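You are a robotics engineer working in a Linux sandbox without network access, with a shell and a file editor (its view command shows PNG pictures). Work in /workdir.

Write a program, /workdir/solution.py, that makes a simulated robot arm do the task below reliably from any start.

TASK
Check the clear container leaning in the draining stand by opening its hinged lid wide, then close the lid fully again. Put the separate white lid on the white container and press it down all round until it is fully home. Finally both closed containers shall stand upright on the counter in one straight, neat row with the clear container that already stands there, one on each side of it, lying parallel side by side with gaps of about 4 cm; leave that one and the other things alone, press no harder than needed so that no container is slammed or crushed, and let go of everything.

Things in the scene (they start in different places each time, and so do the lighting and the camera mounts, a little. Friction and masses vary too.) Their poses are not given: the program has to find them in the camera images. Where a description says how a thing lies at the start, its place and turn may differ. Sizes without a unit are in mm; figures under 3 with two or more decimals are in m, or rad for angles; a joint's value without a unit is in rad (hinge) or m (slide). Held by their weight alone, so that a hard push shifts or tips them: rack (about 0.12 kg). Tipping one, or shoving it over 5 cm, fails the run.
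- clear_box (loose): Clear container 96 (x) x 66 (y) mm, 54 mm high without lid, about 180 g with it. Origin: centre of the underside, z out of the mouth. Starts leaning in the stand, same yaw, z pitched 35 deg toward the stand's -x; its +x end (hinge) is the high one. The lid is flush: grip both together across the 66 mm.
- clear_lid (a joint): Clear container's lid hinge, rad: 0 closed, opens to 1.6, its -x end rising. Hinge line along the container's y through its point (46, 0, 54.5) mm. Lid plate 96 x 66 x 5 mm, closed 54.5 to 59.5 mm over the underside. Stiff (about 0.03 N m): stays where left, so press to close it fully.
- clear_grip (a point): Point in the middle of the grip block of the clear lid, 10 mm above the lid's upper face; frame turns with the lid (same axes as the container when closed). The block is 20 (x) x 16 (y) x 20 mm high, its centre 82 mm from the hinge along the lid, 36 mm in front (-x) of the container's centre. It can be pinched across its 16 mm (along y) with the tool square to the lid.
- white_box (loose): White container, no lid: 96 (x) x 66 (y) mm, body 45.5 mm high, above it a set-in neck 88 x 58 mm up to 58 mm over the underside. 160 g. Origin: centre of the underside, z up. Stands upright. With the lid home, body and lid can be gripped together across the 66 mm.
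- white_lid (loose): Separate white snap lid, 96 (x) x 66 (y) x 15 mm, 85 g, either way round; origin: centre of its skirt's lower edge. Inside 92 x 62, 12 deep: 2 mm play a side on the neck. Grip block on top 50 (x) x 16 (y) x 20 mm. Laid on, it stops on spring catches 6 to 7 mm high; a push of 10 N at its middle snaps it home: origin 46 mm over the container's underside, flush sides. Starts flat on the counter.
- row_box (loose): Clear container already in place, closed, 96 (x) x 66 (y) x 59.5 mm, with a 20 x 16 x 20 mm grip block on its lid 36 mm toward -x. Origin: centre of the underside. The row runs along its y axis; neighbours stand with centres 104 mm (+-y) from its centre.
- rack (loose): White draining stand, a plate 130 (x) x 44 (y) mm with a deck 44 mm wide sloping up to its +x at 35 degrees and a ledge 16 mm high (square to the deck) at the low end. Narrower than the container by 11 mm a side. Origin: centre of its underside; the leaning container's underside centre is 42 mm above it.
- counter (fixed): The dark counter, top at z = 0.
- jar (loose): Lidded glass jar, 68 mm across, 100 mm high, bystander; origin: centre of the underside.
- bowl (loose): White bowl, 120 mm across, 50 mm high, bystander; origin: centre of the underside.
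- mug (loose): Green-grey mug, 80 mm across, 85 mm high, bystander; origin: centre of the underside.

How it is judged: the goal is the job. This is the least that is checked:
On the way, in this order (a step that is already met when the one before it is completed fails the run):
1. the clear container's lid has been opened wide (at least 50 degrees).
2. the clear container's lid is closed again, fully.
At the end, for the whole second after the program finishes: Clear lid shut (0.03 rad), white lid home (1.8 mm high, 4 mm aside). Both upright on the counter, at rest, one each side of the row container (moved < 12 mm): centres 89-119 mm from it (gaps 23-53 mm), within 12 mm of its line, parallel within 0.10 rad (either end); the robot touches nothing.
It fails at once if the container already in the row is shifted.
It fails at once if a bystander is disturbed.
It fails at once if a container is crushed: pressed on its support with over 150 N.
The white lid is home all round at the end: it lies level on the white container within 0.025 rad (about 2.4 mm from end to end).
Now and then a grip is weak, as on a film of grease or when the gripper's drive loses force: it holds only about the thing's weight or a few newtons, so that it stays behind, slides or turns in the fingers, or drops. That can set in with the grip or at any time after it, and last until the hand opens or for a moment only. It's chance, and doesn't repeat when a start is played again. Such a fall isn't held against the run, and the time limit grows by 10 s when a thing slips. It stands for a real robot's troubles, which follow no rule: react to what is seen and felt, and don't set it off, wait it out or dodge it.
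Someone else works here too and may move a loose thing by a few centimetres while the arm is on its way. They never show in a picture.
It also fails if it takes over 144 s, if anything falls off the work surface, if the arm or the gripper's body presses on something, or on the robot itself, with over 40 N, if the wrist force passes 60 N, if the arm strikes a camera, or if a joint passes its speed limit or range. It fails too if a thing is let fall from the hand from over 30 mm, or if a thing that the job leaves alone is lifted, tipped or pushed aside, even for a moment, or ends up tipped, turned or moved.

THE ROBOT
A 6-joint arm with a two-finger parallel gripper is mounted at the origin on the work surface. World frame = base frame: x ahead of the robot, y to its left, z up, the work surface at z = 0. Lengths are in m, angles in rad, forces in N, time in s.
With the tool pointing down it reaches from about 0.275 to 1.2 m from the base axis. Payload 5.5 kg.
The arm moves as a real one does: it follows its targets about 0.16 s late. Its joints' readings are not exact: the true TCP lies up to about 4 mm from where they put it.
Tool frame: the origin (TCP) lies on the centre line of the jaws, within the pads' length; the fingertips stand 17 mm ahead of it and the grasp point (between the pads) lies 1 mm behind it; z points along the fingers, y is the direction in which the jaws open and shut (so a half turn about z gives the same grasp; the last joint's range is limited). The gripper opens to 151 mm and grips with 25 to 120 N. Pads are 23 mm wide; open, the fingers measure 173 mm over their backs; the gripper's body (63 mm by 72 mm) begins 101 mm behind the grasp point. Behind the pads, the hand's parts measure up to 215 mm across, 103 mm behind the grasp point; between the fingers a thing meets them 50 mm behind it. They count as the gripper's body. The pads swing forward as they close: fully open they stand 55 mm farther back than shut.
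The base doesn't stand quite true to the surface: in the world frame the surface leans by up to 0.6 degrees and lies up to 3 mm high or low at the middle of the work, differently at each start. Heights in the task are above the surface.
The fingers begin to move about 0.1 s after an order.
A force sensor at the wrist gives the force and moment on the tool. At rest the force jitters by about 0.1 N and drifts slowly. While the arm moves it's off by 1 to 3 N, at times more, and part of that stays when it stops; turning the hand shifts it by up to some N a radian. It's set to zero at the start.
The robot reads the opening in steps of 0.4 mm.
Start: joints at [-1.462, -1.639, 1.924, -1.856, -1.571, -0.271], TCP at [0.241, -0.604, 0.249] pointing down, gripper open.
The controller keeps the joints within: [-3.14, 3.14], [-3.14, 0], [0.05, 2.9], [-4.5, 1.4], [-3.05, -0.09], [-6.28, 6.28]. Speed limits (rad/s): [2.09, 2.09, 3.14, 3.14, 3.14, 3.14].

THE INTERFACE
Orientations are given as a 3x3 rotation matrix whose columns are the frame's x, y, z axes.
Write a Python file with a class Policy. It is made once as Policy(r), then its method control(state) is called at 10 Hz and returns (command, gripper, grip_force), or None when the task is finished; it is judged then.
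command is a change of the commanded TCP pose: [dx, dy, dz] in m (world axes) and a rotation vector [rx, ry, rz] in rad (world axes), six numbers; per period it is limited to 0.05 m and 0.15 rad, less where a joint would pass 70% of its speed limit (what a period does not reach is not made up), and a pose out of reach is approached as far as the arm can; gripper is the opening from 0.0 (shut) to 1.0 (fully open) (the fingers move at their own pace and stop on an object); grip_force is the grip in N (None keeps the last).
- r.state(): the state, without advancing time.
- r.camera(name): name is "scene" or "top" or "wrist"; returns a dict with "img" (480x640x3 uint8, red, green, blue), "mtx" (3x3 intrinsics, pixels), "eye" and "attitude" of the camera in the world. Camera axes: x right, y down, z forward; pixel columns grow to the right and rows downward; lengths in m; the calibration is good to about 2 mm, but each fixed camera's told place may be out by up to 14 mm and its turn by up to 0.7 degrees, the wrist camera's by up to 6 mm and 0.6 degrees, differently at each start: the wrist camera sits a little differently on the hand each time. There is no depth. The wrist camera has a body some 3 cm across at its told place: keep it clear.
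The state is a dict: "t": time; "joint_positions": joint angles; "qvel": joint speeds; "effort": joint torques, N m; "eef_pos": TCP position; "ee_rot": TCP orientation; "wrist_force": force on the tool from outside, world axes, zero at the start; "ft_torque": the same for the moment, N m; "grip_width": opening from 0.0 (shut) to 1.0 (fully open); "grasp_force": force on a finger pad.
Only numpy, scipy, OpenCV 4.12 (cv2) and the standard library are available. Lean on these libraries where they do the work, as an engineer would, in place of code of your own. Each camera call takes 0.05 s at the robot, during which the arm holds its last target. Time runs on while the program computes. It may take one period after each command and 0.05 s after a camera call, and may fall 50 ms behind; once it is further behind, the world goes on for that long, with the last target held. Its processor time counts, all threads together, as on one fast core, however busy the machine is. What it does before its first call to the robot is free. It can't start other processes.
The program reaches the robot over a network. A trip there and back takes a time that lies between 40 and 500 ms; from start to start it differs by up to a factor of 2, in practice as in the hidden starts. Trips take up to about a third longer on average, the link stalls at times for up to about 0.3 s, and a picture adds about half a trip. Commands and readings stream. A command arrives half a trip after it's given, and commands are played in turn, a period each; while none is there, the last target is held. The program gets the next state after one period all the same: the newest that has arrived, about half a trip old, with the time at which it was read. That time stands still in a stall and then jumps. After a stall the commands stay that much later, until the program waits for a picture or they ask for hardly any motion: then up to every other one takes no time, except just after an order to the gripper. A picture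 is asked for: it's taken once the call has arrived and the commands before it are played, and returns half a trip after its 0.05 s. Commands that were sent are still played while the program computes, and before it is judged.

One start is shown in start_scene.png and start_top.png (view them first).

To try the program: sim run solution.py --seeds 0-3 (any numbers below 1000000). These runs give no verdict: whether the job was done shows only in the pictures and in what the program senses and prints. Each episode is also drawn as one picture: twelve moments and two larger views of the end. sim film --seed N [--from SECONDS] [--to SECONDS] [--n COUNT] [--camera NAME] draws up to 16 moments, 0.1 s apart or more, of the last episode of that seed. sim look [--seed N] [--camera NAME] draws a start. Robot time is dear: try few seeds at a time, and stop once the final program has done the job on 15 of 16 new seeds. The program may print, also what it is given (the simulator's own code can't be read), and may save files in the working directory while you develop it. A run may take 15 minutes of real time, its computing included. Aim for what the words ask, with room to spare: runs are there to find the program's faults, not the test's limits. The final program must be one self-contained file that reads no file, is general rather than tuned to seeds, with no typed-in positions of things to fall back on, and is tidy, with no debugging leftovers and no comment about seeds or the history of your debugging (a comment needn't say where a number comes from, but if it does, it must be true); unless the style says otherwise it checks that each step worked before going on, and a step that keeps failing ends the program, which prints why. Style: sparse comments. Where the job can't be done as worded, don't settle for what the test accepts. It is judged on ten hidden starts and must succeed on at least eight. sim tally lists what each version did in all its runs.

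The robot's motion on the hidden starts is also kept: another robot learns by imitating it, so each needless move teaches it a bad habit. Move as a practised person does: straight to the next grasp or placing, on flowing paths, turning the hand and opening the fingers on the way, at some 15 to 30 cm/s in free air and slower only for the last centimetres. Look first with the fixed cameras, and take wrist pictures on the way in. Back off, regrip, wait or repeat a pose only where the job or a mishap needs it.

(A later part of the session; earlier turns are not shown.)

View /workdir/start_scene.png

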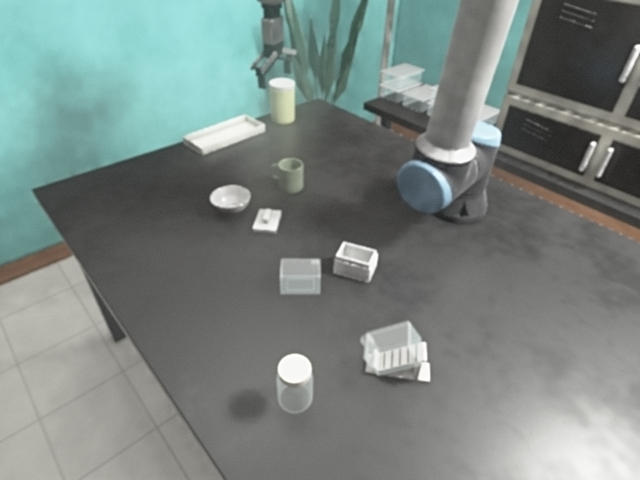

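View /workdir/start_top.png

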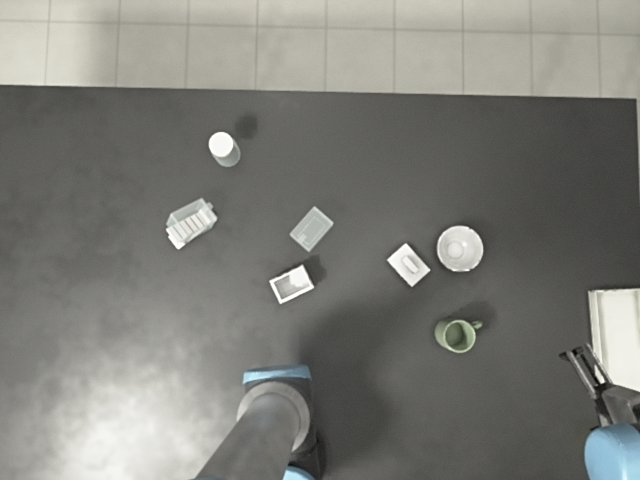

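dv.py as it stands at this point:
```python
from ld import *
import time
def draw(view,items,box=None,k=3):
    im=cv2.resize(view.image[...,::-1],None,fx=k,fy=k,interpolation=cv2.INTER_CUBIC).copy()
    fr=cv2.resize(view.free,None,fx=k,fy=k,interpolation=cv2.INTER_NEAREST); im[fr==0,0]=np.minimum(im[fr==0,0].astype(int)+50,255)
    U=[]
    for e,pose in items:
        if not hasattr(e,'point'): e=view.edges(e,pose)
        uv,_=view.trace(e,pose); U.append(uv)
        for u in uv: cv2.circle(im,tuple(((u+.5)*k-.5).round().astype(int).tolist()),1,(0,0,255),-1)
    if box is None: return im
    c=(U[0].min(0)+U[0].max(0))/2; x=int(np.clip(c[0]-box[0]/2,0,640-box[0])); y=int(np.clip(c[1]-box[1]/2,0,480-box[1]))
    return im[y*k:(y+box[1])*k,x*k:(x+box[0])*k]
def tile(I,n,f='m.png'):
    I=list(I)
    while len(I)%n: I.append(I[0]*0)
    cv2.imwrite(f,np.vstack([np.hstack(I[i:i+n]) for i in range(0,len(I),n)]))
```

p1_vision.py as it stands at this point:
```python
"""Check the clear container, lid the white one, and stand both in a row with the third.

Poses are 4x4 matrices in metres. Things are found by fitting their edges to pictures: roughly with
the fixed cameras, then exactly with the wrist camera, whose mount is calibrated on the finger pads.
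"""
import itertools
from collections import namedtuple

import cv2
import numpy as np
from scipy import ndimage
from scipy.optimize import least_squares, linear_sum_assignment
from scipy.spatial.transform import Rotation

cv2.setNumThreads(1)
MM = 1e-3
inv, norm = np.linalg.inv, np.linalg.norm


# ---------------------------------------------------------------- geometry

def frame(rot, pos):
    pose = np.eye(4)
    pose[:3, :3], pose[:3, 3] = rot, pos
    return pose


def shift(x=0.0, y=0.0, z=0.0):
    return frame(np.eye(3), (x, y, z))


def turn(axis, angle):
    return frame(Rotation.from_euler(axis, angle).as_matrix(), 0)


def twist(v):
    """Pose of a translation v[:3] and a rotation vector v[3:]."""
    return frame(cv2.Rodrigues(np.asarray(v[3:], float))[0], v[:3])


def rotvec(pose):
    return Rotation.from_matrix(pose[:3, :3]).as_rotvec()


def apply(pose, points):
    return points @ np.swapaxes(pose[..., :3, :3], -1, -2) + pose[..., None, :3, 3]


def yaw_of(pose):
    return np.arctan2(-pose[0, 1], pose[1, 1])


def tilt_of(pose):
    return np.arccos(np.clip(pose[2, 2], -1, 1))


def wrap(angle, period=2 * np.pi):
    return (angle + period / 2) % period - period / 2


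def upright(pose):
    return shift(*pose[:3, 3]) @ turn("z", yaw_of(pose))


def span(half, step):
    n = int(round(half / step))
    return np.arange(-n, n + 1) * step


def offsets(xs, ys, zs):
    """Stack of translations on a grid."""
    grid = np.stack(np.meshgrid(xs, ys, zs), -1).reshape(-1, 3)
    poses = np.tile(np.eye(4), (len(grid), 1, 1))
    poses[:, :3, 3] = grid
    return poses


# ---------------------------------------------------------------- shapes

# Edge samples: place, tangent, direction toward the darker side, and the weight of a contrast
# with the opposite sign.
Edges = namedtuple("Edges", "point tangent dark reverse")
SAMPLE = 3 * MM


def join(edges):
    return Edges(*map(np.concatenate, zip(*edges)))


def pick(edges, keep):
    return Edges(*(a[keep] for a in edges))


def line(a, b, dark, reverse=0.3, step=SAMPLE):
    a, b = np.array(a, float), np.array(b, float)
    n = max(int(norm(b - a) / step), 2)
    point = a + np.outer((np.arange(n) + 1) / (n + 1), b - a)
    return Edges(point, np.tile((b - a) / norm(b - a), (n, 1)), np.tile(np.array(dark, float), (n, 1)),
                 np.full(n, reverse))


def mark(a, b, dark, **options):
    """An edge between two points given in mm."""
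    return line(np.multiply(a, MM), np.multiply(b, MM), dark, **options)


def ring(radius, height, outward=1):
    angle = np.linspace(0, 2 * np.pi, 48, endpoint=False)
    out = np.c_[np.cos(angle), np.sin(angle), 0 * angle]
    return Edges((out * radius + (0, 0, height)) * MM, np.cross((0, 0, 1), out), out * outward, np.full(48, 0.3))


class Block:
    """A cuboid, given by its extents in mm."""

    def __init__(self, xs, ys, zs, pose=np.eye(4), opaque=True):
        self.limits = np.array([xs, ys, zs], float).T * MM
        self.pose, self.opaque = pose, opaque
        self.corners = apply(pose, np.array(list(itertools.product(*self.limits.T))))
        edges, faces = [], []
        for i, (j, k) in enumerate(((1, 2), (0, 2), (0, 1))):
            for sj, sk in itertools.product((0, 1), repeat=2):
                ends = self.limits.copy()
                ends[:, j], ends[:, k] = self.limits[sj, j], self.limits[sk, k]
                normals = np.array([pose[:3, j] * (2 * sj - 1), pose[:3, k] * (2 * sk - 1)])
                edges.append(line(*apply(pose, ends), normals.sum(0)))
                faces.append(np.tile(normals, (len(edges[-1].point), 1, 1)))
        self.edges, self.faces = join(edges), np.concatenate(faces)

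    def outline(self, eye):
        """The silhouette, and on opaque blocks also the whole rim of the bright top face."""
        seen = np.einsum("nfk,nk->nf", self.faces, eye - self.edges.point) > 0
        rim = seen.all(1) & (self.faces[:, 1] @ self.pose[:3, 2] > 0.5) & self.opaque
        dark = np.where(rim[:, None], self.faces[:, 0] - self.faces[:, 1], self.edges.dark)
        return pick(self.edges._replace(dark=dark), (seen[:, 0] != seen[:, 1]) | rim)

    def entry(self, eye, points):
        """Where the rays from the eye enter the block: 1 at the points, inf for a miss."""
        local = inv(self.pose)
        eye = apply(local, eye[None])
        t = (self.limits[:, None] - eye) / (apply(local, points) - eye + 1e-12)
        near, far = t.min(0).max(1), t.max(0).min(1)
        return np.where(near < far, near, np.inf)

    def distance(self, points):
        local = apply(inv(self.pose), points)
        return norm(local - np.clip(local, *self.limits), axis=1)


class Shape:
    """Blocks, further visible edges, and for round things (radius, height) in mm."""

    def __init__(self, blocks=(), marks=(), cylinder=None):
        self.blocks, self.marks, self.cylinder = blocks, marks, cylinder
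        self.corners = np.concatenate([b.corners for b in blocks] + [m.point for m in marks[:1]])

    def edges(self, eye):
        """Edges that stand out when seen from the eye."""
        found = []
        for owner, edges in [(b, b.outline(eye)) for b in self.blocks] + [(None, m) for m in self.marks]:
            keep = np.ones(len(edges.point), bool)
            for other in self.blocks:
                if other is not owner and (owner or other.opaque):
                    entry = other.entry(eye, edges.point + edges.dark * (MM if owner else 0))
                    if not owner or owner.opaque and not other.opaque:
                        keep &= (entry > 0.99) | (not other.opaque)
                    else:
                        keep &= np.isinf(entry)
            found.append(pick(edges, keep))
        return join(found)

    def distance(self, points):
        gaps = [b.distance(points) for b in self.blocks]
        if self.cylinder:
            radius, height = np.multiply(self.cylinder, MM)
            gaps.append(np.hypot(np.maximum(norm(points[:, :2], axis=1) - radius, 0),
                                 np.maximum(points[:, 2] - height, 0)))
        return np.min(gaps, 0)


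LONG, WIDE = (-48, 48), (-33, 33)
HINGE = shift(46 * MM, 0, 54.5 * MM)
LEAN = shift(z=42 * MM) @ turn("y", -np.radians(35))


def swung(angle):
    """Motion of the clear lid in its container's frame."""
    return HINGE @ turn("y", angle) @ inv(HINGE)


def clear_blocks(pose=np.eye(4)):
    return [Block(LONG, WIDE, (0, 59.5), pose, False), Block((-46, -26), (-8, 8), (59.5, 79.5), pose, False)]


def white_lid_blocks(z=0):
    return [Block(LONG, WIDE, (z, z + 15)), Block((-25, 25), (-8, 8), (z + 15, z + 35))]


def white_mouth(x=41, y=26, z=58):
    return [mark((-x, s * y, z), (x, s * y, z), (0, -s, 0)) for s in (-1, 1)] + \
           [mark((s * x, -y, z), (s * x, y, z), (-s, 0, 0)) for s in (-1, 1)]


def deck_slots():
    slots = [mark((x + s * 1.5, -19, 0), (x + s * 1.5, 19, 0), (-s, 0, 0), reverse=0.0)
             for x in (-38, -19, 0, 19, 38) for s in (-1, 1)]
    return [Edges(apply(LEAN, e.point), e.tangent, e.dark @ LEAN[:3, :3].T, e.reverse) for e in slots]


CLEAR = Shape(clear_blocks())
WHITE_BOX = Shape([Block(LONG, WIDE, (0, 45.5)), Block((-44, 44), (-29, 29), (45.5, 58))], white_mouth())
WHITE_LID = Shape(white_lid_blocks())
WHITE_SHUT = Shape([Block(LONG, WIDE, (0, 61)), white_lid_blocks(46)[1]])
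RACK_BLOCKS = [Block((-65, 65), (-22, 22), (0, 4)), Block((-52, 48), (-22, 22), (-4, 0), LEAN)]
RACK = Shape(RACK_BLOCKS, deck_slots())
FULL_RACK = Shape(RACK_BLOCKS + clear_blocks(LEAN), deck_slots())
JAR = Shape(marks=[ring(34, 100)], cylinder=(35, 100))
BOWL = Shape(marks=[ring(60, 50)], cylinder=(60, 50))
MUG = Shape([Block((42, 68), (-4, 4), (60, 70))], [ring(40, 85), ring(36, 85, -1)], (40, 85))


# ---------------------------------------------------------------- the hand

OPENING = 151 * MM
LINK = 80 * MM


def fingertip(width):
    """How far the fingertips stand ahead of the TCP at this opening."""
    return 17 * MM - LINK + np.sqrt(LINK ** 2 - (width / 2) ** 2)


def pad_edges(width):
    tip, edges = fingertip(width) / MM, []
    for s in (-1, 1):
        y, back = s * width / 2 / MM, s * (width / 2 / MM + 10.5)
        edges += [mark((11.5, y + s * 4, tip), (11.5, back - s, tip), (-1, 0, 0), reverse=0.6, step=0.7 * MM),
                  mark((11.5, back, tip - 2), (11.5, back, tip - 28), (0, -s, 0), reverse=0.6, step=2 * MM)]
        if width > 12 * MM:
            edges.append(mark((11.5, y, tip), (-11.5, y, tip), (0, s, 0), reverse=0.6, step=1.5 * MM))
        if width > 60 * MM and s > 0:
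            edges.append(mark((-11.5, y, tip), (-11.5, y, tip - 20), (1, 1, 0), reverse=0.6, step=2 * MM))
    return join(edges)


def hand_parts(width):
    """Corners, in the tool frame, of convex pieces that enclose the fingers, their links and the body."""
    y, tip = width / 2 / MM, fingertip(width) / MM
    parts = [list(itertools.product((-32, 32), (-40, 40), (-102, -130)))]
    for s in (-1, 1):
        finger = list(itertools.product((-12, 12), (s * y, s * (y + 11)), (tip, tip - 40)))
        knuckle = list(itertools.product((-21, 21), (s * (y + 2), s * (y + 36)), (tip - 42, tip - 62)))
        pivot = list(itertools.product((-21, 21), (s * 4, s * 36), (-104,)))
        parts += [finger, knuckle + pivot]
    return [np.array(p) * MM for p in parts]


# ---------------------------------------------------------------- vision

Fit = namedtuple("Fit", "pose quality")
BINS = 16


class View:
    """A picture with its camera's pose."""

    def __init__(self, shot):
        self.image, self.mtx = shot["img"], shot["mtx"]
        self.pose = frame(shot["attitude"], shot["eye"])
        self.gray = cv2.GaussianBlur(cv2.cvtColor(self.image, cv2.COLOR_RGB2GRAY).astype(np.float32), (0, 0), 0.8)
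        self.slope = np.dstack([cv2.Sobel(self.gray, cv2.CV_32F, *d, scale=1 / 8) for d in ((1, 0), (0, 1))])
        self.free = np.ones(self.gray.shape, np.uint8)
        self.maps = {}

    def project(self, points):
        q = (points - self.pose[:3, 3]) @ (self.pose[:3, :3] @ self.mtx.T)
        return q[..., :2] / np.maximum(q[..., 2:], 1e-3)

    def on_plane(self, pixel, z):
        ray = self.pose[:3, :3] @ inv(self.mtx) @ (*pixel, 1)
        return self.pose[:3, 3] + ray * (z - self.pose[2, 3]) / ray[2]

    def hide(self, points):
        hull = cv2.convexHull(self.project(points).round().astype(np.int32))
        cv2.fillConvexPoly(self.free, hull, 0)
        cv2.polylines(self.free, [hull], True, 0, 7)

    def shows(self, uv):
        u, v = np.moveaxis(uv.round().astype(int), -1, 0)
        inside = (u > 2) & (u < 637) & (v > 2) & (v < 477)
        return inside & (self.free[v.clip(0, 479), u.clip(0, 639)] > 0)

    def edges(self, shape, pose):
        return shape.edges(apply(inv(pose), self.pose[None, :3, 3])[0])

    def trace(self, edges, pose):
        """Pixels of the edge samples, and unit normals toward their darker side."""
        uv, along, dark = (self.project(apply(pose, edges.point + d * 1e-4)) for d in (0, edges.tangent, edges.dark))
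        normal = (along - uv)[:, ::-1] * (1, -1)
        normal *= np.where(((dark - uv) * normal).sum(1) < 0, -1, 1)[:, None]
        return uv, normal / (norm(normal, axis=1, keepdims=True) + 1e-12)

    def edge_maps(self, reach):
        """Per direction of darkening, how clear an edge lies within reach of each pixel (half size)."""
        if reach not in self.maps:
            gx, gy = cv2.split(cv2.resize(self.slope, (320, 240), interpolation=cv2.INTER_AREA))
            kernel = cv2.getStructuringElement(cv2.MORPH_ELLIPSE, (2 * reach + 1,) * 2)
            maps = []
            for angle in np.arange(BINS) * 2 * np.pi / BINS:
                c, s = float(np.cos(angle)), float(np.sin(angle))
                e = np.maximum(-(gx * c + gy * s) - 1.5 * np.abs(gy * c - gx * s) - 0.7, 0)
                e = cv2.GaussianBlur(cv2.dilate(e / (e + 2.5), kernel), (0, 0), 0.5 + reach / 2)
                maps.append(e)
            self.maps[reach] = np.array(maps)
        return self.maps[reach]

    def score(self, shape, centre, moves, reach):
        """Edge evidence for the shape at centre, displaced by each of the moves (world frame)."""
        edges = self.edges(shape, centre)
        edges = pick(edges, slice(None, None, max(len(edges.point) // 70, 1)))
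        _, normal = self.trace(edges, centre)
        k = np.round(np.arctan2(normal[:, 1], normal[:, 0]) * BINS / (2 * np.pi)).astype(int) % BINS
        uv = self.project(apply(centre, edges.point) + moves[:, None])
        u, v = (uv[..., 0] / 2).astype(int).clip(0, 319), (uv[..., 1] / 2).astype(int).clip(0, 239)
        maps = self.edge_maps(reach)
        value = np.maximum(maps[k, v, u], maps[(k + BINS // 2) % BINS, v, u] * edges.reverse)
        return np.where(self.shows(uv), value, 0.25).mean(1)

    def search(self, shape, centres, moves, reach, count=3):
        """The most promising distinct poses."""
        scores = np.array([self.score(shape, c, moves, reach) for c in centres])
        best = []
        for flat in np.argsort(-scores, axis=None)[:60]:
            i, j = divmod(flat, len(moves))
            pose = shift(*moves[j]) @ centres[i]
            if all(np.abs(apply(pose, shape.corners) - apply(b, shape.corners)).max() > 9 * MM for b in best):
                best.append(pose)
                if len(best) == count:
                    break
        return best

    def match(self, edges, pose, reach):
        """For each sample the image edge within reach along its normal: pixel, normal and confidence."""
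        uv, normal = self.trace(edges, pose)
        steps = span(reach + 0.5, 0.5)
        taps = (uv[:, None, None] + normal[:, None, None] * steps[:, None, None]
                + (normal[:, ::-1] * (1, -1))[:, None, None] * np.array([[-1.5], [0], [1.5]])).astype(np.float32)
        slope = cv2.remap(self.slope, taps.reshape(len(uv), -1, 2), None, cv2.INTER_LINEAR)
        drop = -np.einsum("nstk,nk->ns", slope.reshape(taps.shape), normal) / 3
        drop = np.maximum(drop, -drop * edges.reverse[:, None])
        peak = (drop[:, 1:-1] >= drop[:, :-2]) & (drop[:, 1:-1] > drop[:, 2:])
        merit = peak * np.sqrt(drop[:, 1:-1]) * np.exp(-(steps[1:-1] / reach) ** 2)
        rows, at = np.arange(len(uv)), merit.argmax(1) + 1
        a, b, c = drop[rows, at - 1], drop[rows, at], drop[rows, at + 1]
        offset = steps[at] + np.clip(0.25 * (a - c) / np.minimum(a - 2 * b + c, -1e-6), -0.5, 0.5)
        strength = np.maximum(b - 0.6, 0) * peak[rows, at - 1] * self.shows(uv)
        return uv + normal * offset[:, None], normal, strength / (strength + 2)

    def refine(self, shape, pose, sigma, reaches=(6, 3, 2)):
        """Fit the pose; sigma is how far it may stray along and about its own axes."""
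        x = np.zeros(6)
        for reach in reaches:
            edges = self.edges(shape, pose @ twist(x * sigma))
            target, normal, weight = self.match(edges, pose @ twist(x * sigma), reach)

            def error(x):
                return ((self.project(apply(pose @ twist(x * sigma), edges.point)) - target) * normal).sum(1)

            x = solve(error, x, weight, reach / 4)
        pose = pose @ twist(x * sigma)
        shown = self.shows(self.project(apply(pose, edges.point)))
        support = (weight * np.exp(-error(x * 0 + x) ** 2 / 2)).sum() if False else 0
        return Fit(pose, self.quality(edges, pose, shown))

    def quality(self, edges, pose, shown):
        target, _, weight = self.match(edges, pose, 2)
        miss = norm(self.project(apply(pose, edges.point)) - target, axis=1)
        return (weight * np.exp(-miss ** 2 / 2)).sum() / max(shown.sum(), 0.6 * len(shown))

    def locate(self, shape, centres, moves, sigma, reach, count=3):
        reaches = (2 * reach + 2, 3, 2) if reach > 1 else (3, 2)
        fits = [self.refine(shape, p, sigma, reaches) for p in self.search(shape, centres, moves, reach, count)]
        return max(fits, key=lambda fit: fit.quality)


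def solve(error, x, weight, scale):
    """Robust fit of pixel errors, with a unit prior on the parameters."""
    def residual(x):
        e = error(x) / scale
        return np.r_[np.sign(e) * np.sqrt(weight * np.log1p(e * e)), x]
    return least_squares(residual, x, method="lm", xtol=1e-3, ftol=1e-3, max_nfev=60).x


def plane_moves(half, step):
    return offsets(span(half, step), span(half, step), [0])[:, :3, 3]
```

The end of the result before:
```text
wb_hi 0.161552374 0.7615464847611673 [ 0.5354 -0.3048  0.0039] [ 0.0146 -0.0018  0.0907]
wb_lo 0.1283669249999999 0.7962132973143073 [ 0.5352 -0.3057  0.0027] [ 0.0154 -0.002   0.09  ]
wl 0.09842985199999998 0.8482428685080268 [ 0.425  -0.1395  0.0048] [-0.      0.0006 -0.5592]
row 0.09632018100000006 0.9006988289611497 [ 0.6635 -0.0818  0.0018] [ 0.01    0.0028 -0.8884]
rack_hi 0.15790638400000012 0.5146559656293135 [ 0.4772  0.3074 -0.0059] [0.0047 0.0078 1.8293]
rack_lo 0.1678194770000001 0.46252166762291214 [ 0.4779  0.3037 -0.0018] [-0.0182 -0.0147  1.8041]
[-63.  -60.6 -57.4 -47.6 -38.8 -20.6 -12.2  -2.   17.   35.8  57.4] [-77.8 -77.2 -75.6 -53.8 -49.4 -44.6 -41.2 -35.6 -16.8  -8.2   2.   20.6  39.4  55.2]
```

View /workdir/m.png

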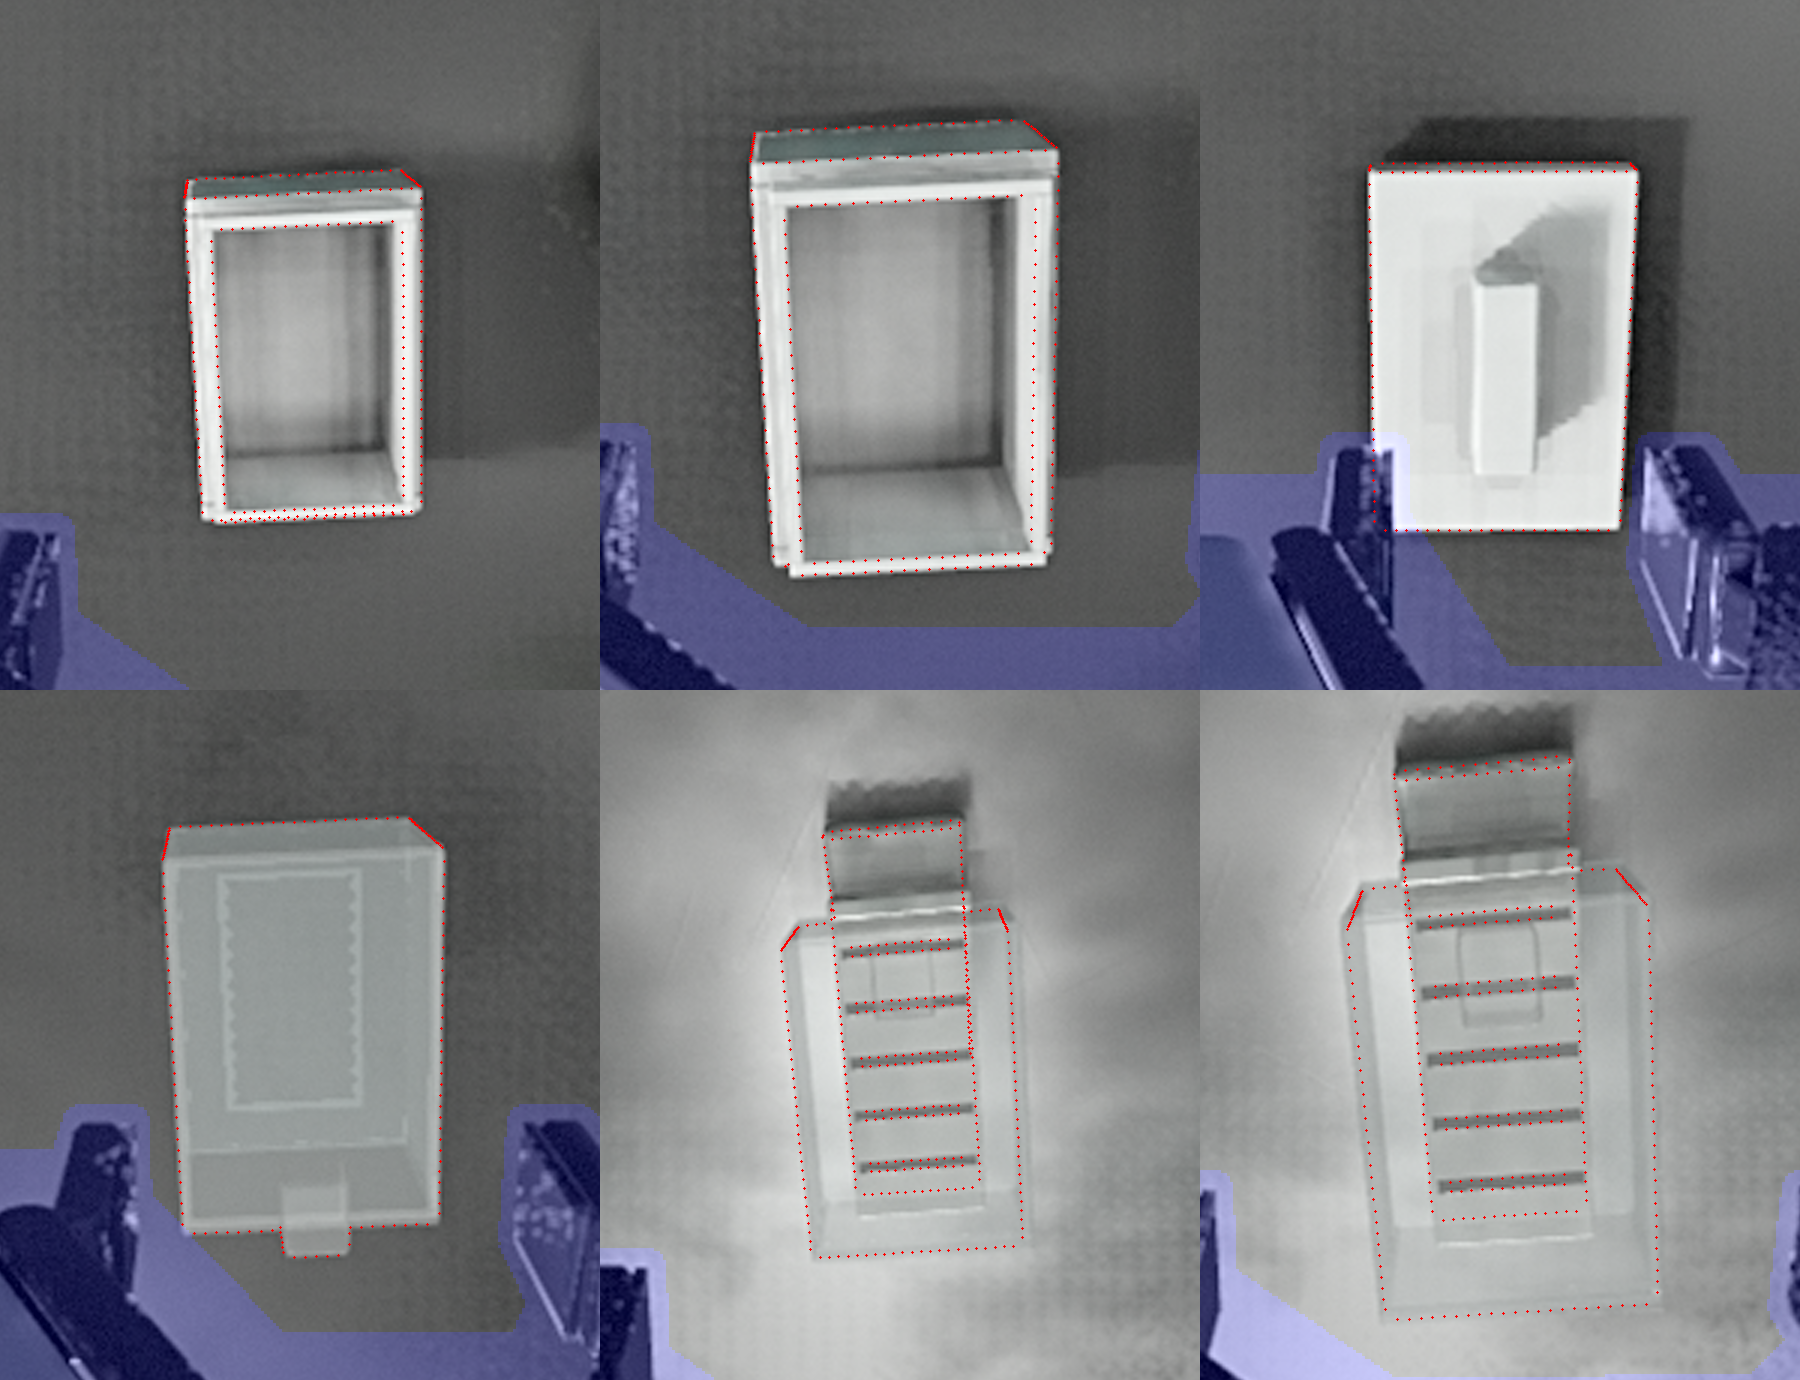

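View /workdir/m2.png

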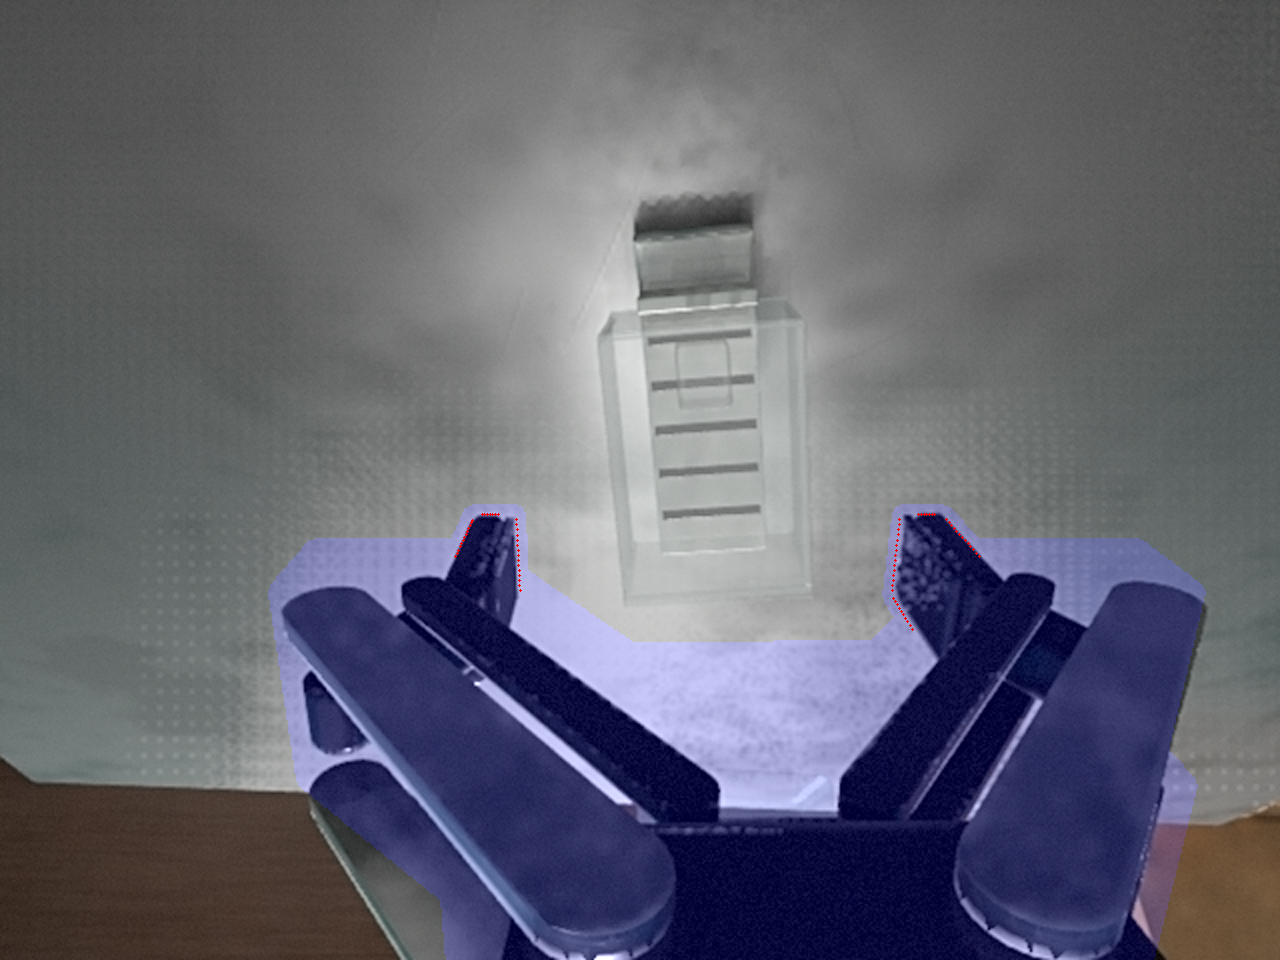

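```bash
cd /workdir; cat > t3.py <<'E'
from dv import *
from p1_vision import *
P,L=load('data/probe.pkl'); D={p['tag']:p for p in P}
v=View(D['rack_lo']); st=D['rack_lo']['state']; tool=frame(st['ee_rot'],st['eef_pos'])
C=shift(.0035,0,0)@inv(tool)@v.pose
def bp(px,x):
    r=C[:3,:3]@inv(v.mtx)@(*px,1); return (C[:3,3]+r*(x-C[0,3])/r[0])*1000
for name,pts in (('silver',[(300,438),(165,308),(520,438),(578,305)]),('dark',[(343,392),(213,297),(437,392),(513,295)]),('ends',[(141,303),(602,300),(165,294),(212,289),(330,376)])):
  for x in (.012,.015,.018,.021):
    q=[bp(p,x) for p in pts]; print(name,x,np.round(q,0)[:,1:].tolist(),norm(q[0]-q[1]).round(1),norm(q[2]-q[3]).round(1))
print(fingertip(.098))
E
python3 t3.py
```

```text
silver 0.012 [[-23.0, -122.0], [-78.0, -55.0], [31.0, -122.0], [84.0, -53.0]] 86.4 87.3
silver 0.015 [[-23.0, -125.0], [-76.0, -61.0], [29.0, -125.0], [81.0, -59.0]] 83.2 84.0
silver 0.018 [[-23.0, -128.0], [-74.0, -67.0], [27.0, -128.0], [77.0, -64.0]] 80.0 80.8
silver 0.021 [[-23.0, -131.0], [-72.0, -72.0], [25.0, -131.0], [73.0, -70.0]] 76.8 77.6
dark 0.012 [[-12.0, -105.0], [-62.0, -46.0], [15.0, -105.0], [62.0, -44.0]] 77.2 77.0
dark 0.015 [[-12.0, -109.0], [-60.0, -52.0], [14.0, -109.0], [59.0, -50.0]] 74.4 74.2
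dark 0.018 [[-12.0, -112.0], [-58.0, -58.0], [12.0, -112.0], [56.0, -56.0]] 71.5 71.3
dark 0.021 [[-12.0, -116.0], [-57.0, -64.0], [11.0, -116.0], [53.0, -62.0]] 68.7 68.5
ends 0.012 [[-89.0, -51.0], [97.0, -49.0], [-82.0, -43.0], [-64.0, -39.0], [-15.0, -98.0]] 185.7 19.1
ends 0.015 [[-87.0, -57.0], [92.0, -55.0], [-80.0, -49.0], [-62.0, -45.0], [-15.0, -102.0]] 178.9 18.4
ends 0.018 [[-84.0, -63.0], [88.0, -60.0], [-78.0, -55.0], [-60.0, -51.0], [-15.0, -106.0]] 172.0 17.7
ends 0.021 [[-81.0, -68.0], [84.0, -66.0], [-75.0, -61.0], [-59.0, -57.0], [-16.0, -110.0]] 165.2 17.0
0.0002376470150495108
```

```bash
cd /workdir; python3 - <<'E'
s=open('p1_vision.py').read()
a=s.index("    parts = [list(itertools.product((-32, 32)"); b=s.index("    return [np.array(p) * MM for p in parts]")
s=s[:a]+'''    def corners(*extents):
        return list(itertools.product(*extents))

    parts = [corners((-20, 20), (-36, 36), (-110, -135))]
    for s in (-1, 1):
        parts += [corners((-12, 12), (s * y, s * (y + 11)), (tip, tip - 40)),
                  corners((-11, 11), (s * (y + 8), s * (y + 20)), (tip - 38, tip - 49))
                  + corners((-11, 11), (s * 7, s * 19), (-100,)),
                  corners((-18, 18), (s * (y + 17), s * (y + 37)), (tip - 57, tip - 75))
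                  + corners((-18, 18), (s * 14, s * 36), (-125,))]
'''+s[b:]
s=s.replace("    y, tip = width / 2 / MM, fingertip(width) / MM\n    def","    y, tip = width / 2 / MM, fingertip(width) / MM\n\n    def")
s=s.replace('''        shown = self.shows(self.project(apply(pose, edges.point)))
        support = (weight * np.exp(-error(x * 0 + x) ** 2 / 2)).sum() if False else 0
        return Fit(pose, self.quality(edges, pose, shown))

    def quality(self, edges, pose, shown):
        target, _, weight = self.match(edges, pose, 2)
        miss = norm(self.project(apply(pose, edges.point)) - target, axis=1)
''','''        return Fit(pose, self.quality(edges, pose))

    def quality(self, edges, pose):
        """Share of the edges that the picture bears out."""
        target, _, weight = self.match(edges, pose, 2)
        uv = self.project(apply(pose, edges.point))
        miss, shown = norm(uv - target, axis=1), self.shows(uv)
''')
s=s.replace('''            found.append(pick(edges, keep))
        return join(found)
''','''            found.append(pick(edges, keep))
        edges = join(found)
        sight = edges.point - eye
        across = norm(np.cross(edges.tangent, sight), axis=1) / norm(sight, axis=1)
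        return pick(edges, np.diff(np.floor(np.cumsum(across)), prepend=0) > 0)
''')
s=s.replace("Block((-52, 48), (-22, 22), (-4, 0), LEAN)","Block((-54, 55), (-22, 22), (-4, 0), LEAN)")
s+='''

class Mount:
    """Correction of the wrist camera's told place, fitted to the pads in all pictures so far."""
    SIGMA = np.array([3 * MM] * 3 + [0.004] * 3)

    def __init__(self):
        self.x, self.seen, self.told = np.zeros(6), [], None

    @property
    def pose(self):
        """The camera in the tool frame."""
        return self.told @ twist(self.x * self.SIGMA)

    def update(self, view, told, width):
        """Leaves the view posed in the tool frame."""
        edges, same = pad_edges(width), np.eye(4)
        if not self.seen:
            self.told = view.pose = told
            grid = offsets(span(9 * MM, MM), span(9 * MM, MM), span(6 * MM, 2 * MM))[:, :3, 3]
            best = grid[view.score(Shape(marks=[edges]), same, grid @ told[:3, :3].T, 1).argmax()]
            self.x[:3] = -best / self.SIGMA[:3]

        def error(x):
            view.pose = self.told @ twist(x * self.SIGMA)
            return ((view.project(point) - target) * normal).sum(1)

        for reach in (3, 2):
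            view.pose = self.pose
            matches = self.seen + [(edges.point, *view.match(edges, same, reach))]
            point, target, normal, weight = map(np.concatenate, zip(*matches))
            self.x = solve(error, self.x, weight, reach / 4)
        self.seen, view.pose = matches, self.pose


ON_COUNTER = np.array([20 * MM, 20 * MM, 3 * MM, 0.003, 0.003, 0.2])
FROM_AFAR = np.array([20 * MM, 20 * MM, 1 * MM, 0.001, 0.001, 0.2])


def bright_patches(top):
    """Rough poses of the bright patches within the arm's reach."""
    smooth = cv2.medianBlur(top.gray.astype(np.uint8), 5)
    mask = (cv2.morphologyEx(smooth, cv2.MORPH_TOPHAT, np.ones((61, 61), np.uint8)) > 22).astype(np.uint8)
    sharp = cv2.morphologyEx((norm(top.slope, axis=2) > 5).astype(np.uint8), cv2.MORPH_CLOSE, np.ones((5, 5), np.uint8))
    mask = mask & ndimage.binary_fill_holes(sharp) | sharp
    mask = cv2.morphologyEx(ndimage.binary_fill_holes(mask).astype(np.uint8), cv2.MORPH_OPEN, np.ones((9, 9), np.uint8))
    patches = []
    for contour in cv2.findContours(mask, cv2.RETR_EXTERNAL, cv2.CHAIN_APPROX_SIMPLE)[0]:
        corners = np.array([top.on_plane(p, 0.04) for p in cv2.boxPoints(cv2.minAreaRect(contour))])
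        centre, side = corners.mean(0), max(corners[1] - corners[0], corners[2] - corners[1], key=norm)
        if 0.06 < norm(side) < 0.22 and 0.27 < norm(centre[:2]) < 1.0:
            patches.append(shift(*centre[:2]) @ turn("z", np.arctan2(side[1], side[0])))
    return patches


def survey(top, scene, shapes):
    """Tell the named shapes apart among the bright patches, by how well both fixed cameras bear them out."""
    patches = bright_patches(top)
    merit, poses = np.zeros((len(shapes), len(patches))), {}
    for (i, shape), (j, patch) in itertools.product(enumerate(shapes.values()), enumerate(patches)):
        if shape.cylinder:
            yaws = span(2.8, 0.4) if shape.blocks else [0]
        else:
            yaws = np.add.outer([0] if shape in (WHITE_BOX, WHITE_LID, WHITE_SHUT) else [0, np.pi], span(0.2, 0.2)).ravel()
        moves = plane_moves(24 * MM, 4 * MM)
        centres = [patch @ turn("z", a) for a in yaws]
        scores = np.array([top.score(shape, c, moves, 1) for c in centres])
        ranked = [(scores[k].max(), shift(*moves[scores[k].argmax()]) @ centres[k]) for k in np.argsort(-scores.max(1))[:2]]
        ranked = [(score + scene.score(shape, pose, plane_moves(36 * MM, 4 * MM), 1).max(), pose) for score, pose in ranked]
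        merit[i, j], poses[i, j] = max(ranked, key=lambda pair: pair[0])
    names = list(shapes)
    survey.merit = merit
    return {names[i]: top.refine(shapes[names[i]], poses[i, j], FROM_AFAR, (3, 2))
            for i, j in zip(*linear_sum_assignment(-merit))}
'''
open('p1_vision.py','w').write(s)
E
cat > t4.py <<'E'
from dv import *
from p1_vision import *
import sys
SH=dict(rack=FULL_RACK,row=CLEAR,white=WHITE_BOX,lid=WHITE_LID,jar=JAR,bowl=BOWL,mug=MUG)
I=[];J=[];X=[]
for s in range(24):
    d=pickle.load(open(f'data/start_{s}.pkl','rb')); t0=time.process_time()
    top,sc=View(d['top']),View(d['scene']); F=survey(top,sc,SH); t1=time.process_time()
    M=survey.merit; r,c=linear_sum_assignment(-M); gap=[]
    for i,j in zip(r,c):
        M2=M.copy(); M2[i,j]=-9; gap.append(M[r,c].sum()-M2[linear_sum_assignment(-M2)].sum())
    m=Mount(); v=View(d['wrist']); st=d['state']; m.update(v,inv(frame(st['ee_rot'],st['eef_pos']))@v.pose,OPENING)
    X.append(m.x*m.SIGMA)
    print(s,round(t1-t0,2),M.shape[1],np.round([f.quality for f in F.values()],2),np.round(gap,2),round(yaw_of(F['rack'].pose),2),(X[-1]*1000).round(1),round(v.quality(pad_edges(OPENING),np.eye(4)),2))
    I.append(draw(top,[(SH[n],f.pose) for n,f in F.items()],None,2)[240:760,200:1040])
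    im=draw(v,[(pad_edges(OPENING),np.eye(4))],None,3); J.append(np.hstack([im[810:1080,360:660],im[810:1080,1530:1830]]))
print(np.mean(X,0),np.std(X,0))
tile([cv2.resize(i,None,fx=.6,fy=.6,interpolation=cv2.INTER_AREA) for i in I],4); tile(J[:15],3,'m2.png')
E
python3 t4.py
```

View /workdir/m.png

View /workdir/m2.png

```text
0 0.85 7 [0.64 0.91 0.73 0.81 0.5  0.92 0.64] [0.94 0.12 0.12 0.48 0.83 1.22 0.81] 1.83 [-0.5 -4.3  2.7  0.3  3.7 10.1] 0.66
1 1.54 7 [0.66 0.9  0.81 0.91 0.42 0.96 0.66] [0.98 0.17 0.17 0.64 0.88 1.36 0.88] 2.52 [ 5.1 -3.6  2.6  3.8  1.1 -0.9] 0.63
2 1.63 8 [0.41 0.9  0.71 0.79 0.57 0.91 0.6 ] [0.51 0.14 0.14 0.57 1.07 1.07 0.75] 1.88 [ 0.6 -4.9  1.4  1.8 -2.1 -1.2] 0.74
3 0.96 7 [0.25 0.93 0.79 0.83 0.54 0.89 0.62] [0.12 0.14 0.14 0.58 0.76 0.69 0.12] 2.92 [ 1.  -1.   5.4  2.3  1.9  4.5] 0.73
4 0.73 7 [0.46 0.92 0.83 0.89 0.36 0.96 0.59] [0.68 0.09 0.09 0.34 0.84 1.22 0.7 ] 1.8 [ 0.9  1.  -1.5  1.1  1.3 -1. ] 0.62
5 0.7 7 [0.7  0.9  0.73 0.89 0.45 0.96 0.58] [0.87 0.1  0.1  0.3  0.87 1.17 0.66] 2.27 [-0.3  3.8  1.5  0.3 -0.1 -0.8] 0.73
6 0.72 7 [0.7  0.91 0.78 0.8  0.6  0.91 0.66] [0.86 0.12 0.12 0.49 0.9  1.21 0.77] 1.91 [-0.6 -1.2  6.2  2.   2.   1.6] 0.69
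7 0.55 5 [0.72 0.75 0.71 0.53 0.59] [0.14 0.03 0.03 0.76 0.16] 2.36 [ 2.2 -1.1  3.9  1.6  3.5  6.9] 0.68
Traceback (most recent call last):
  File "/workdir/t4.py", line 14, in <module>
    print(s,round(t1-t0,2),M.shape[1],np.round([f.quality for f in F.values()],2),np.round(gap,2),round(yaw_of(F['rack'].pose),2),(X[-1]*1000).round(1),round(v.quality(pad_edges(OPENING),np.eye(4)),2))
                                                                                                               ~^^^^^^^^
KeyError: 'rack'
```

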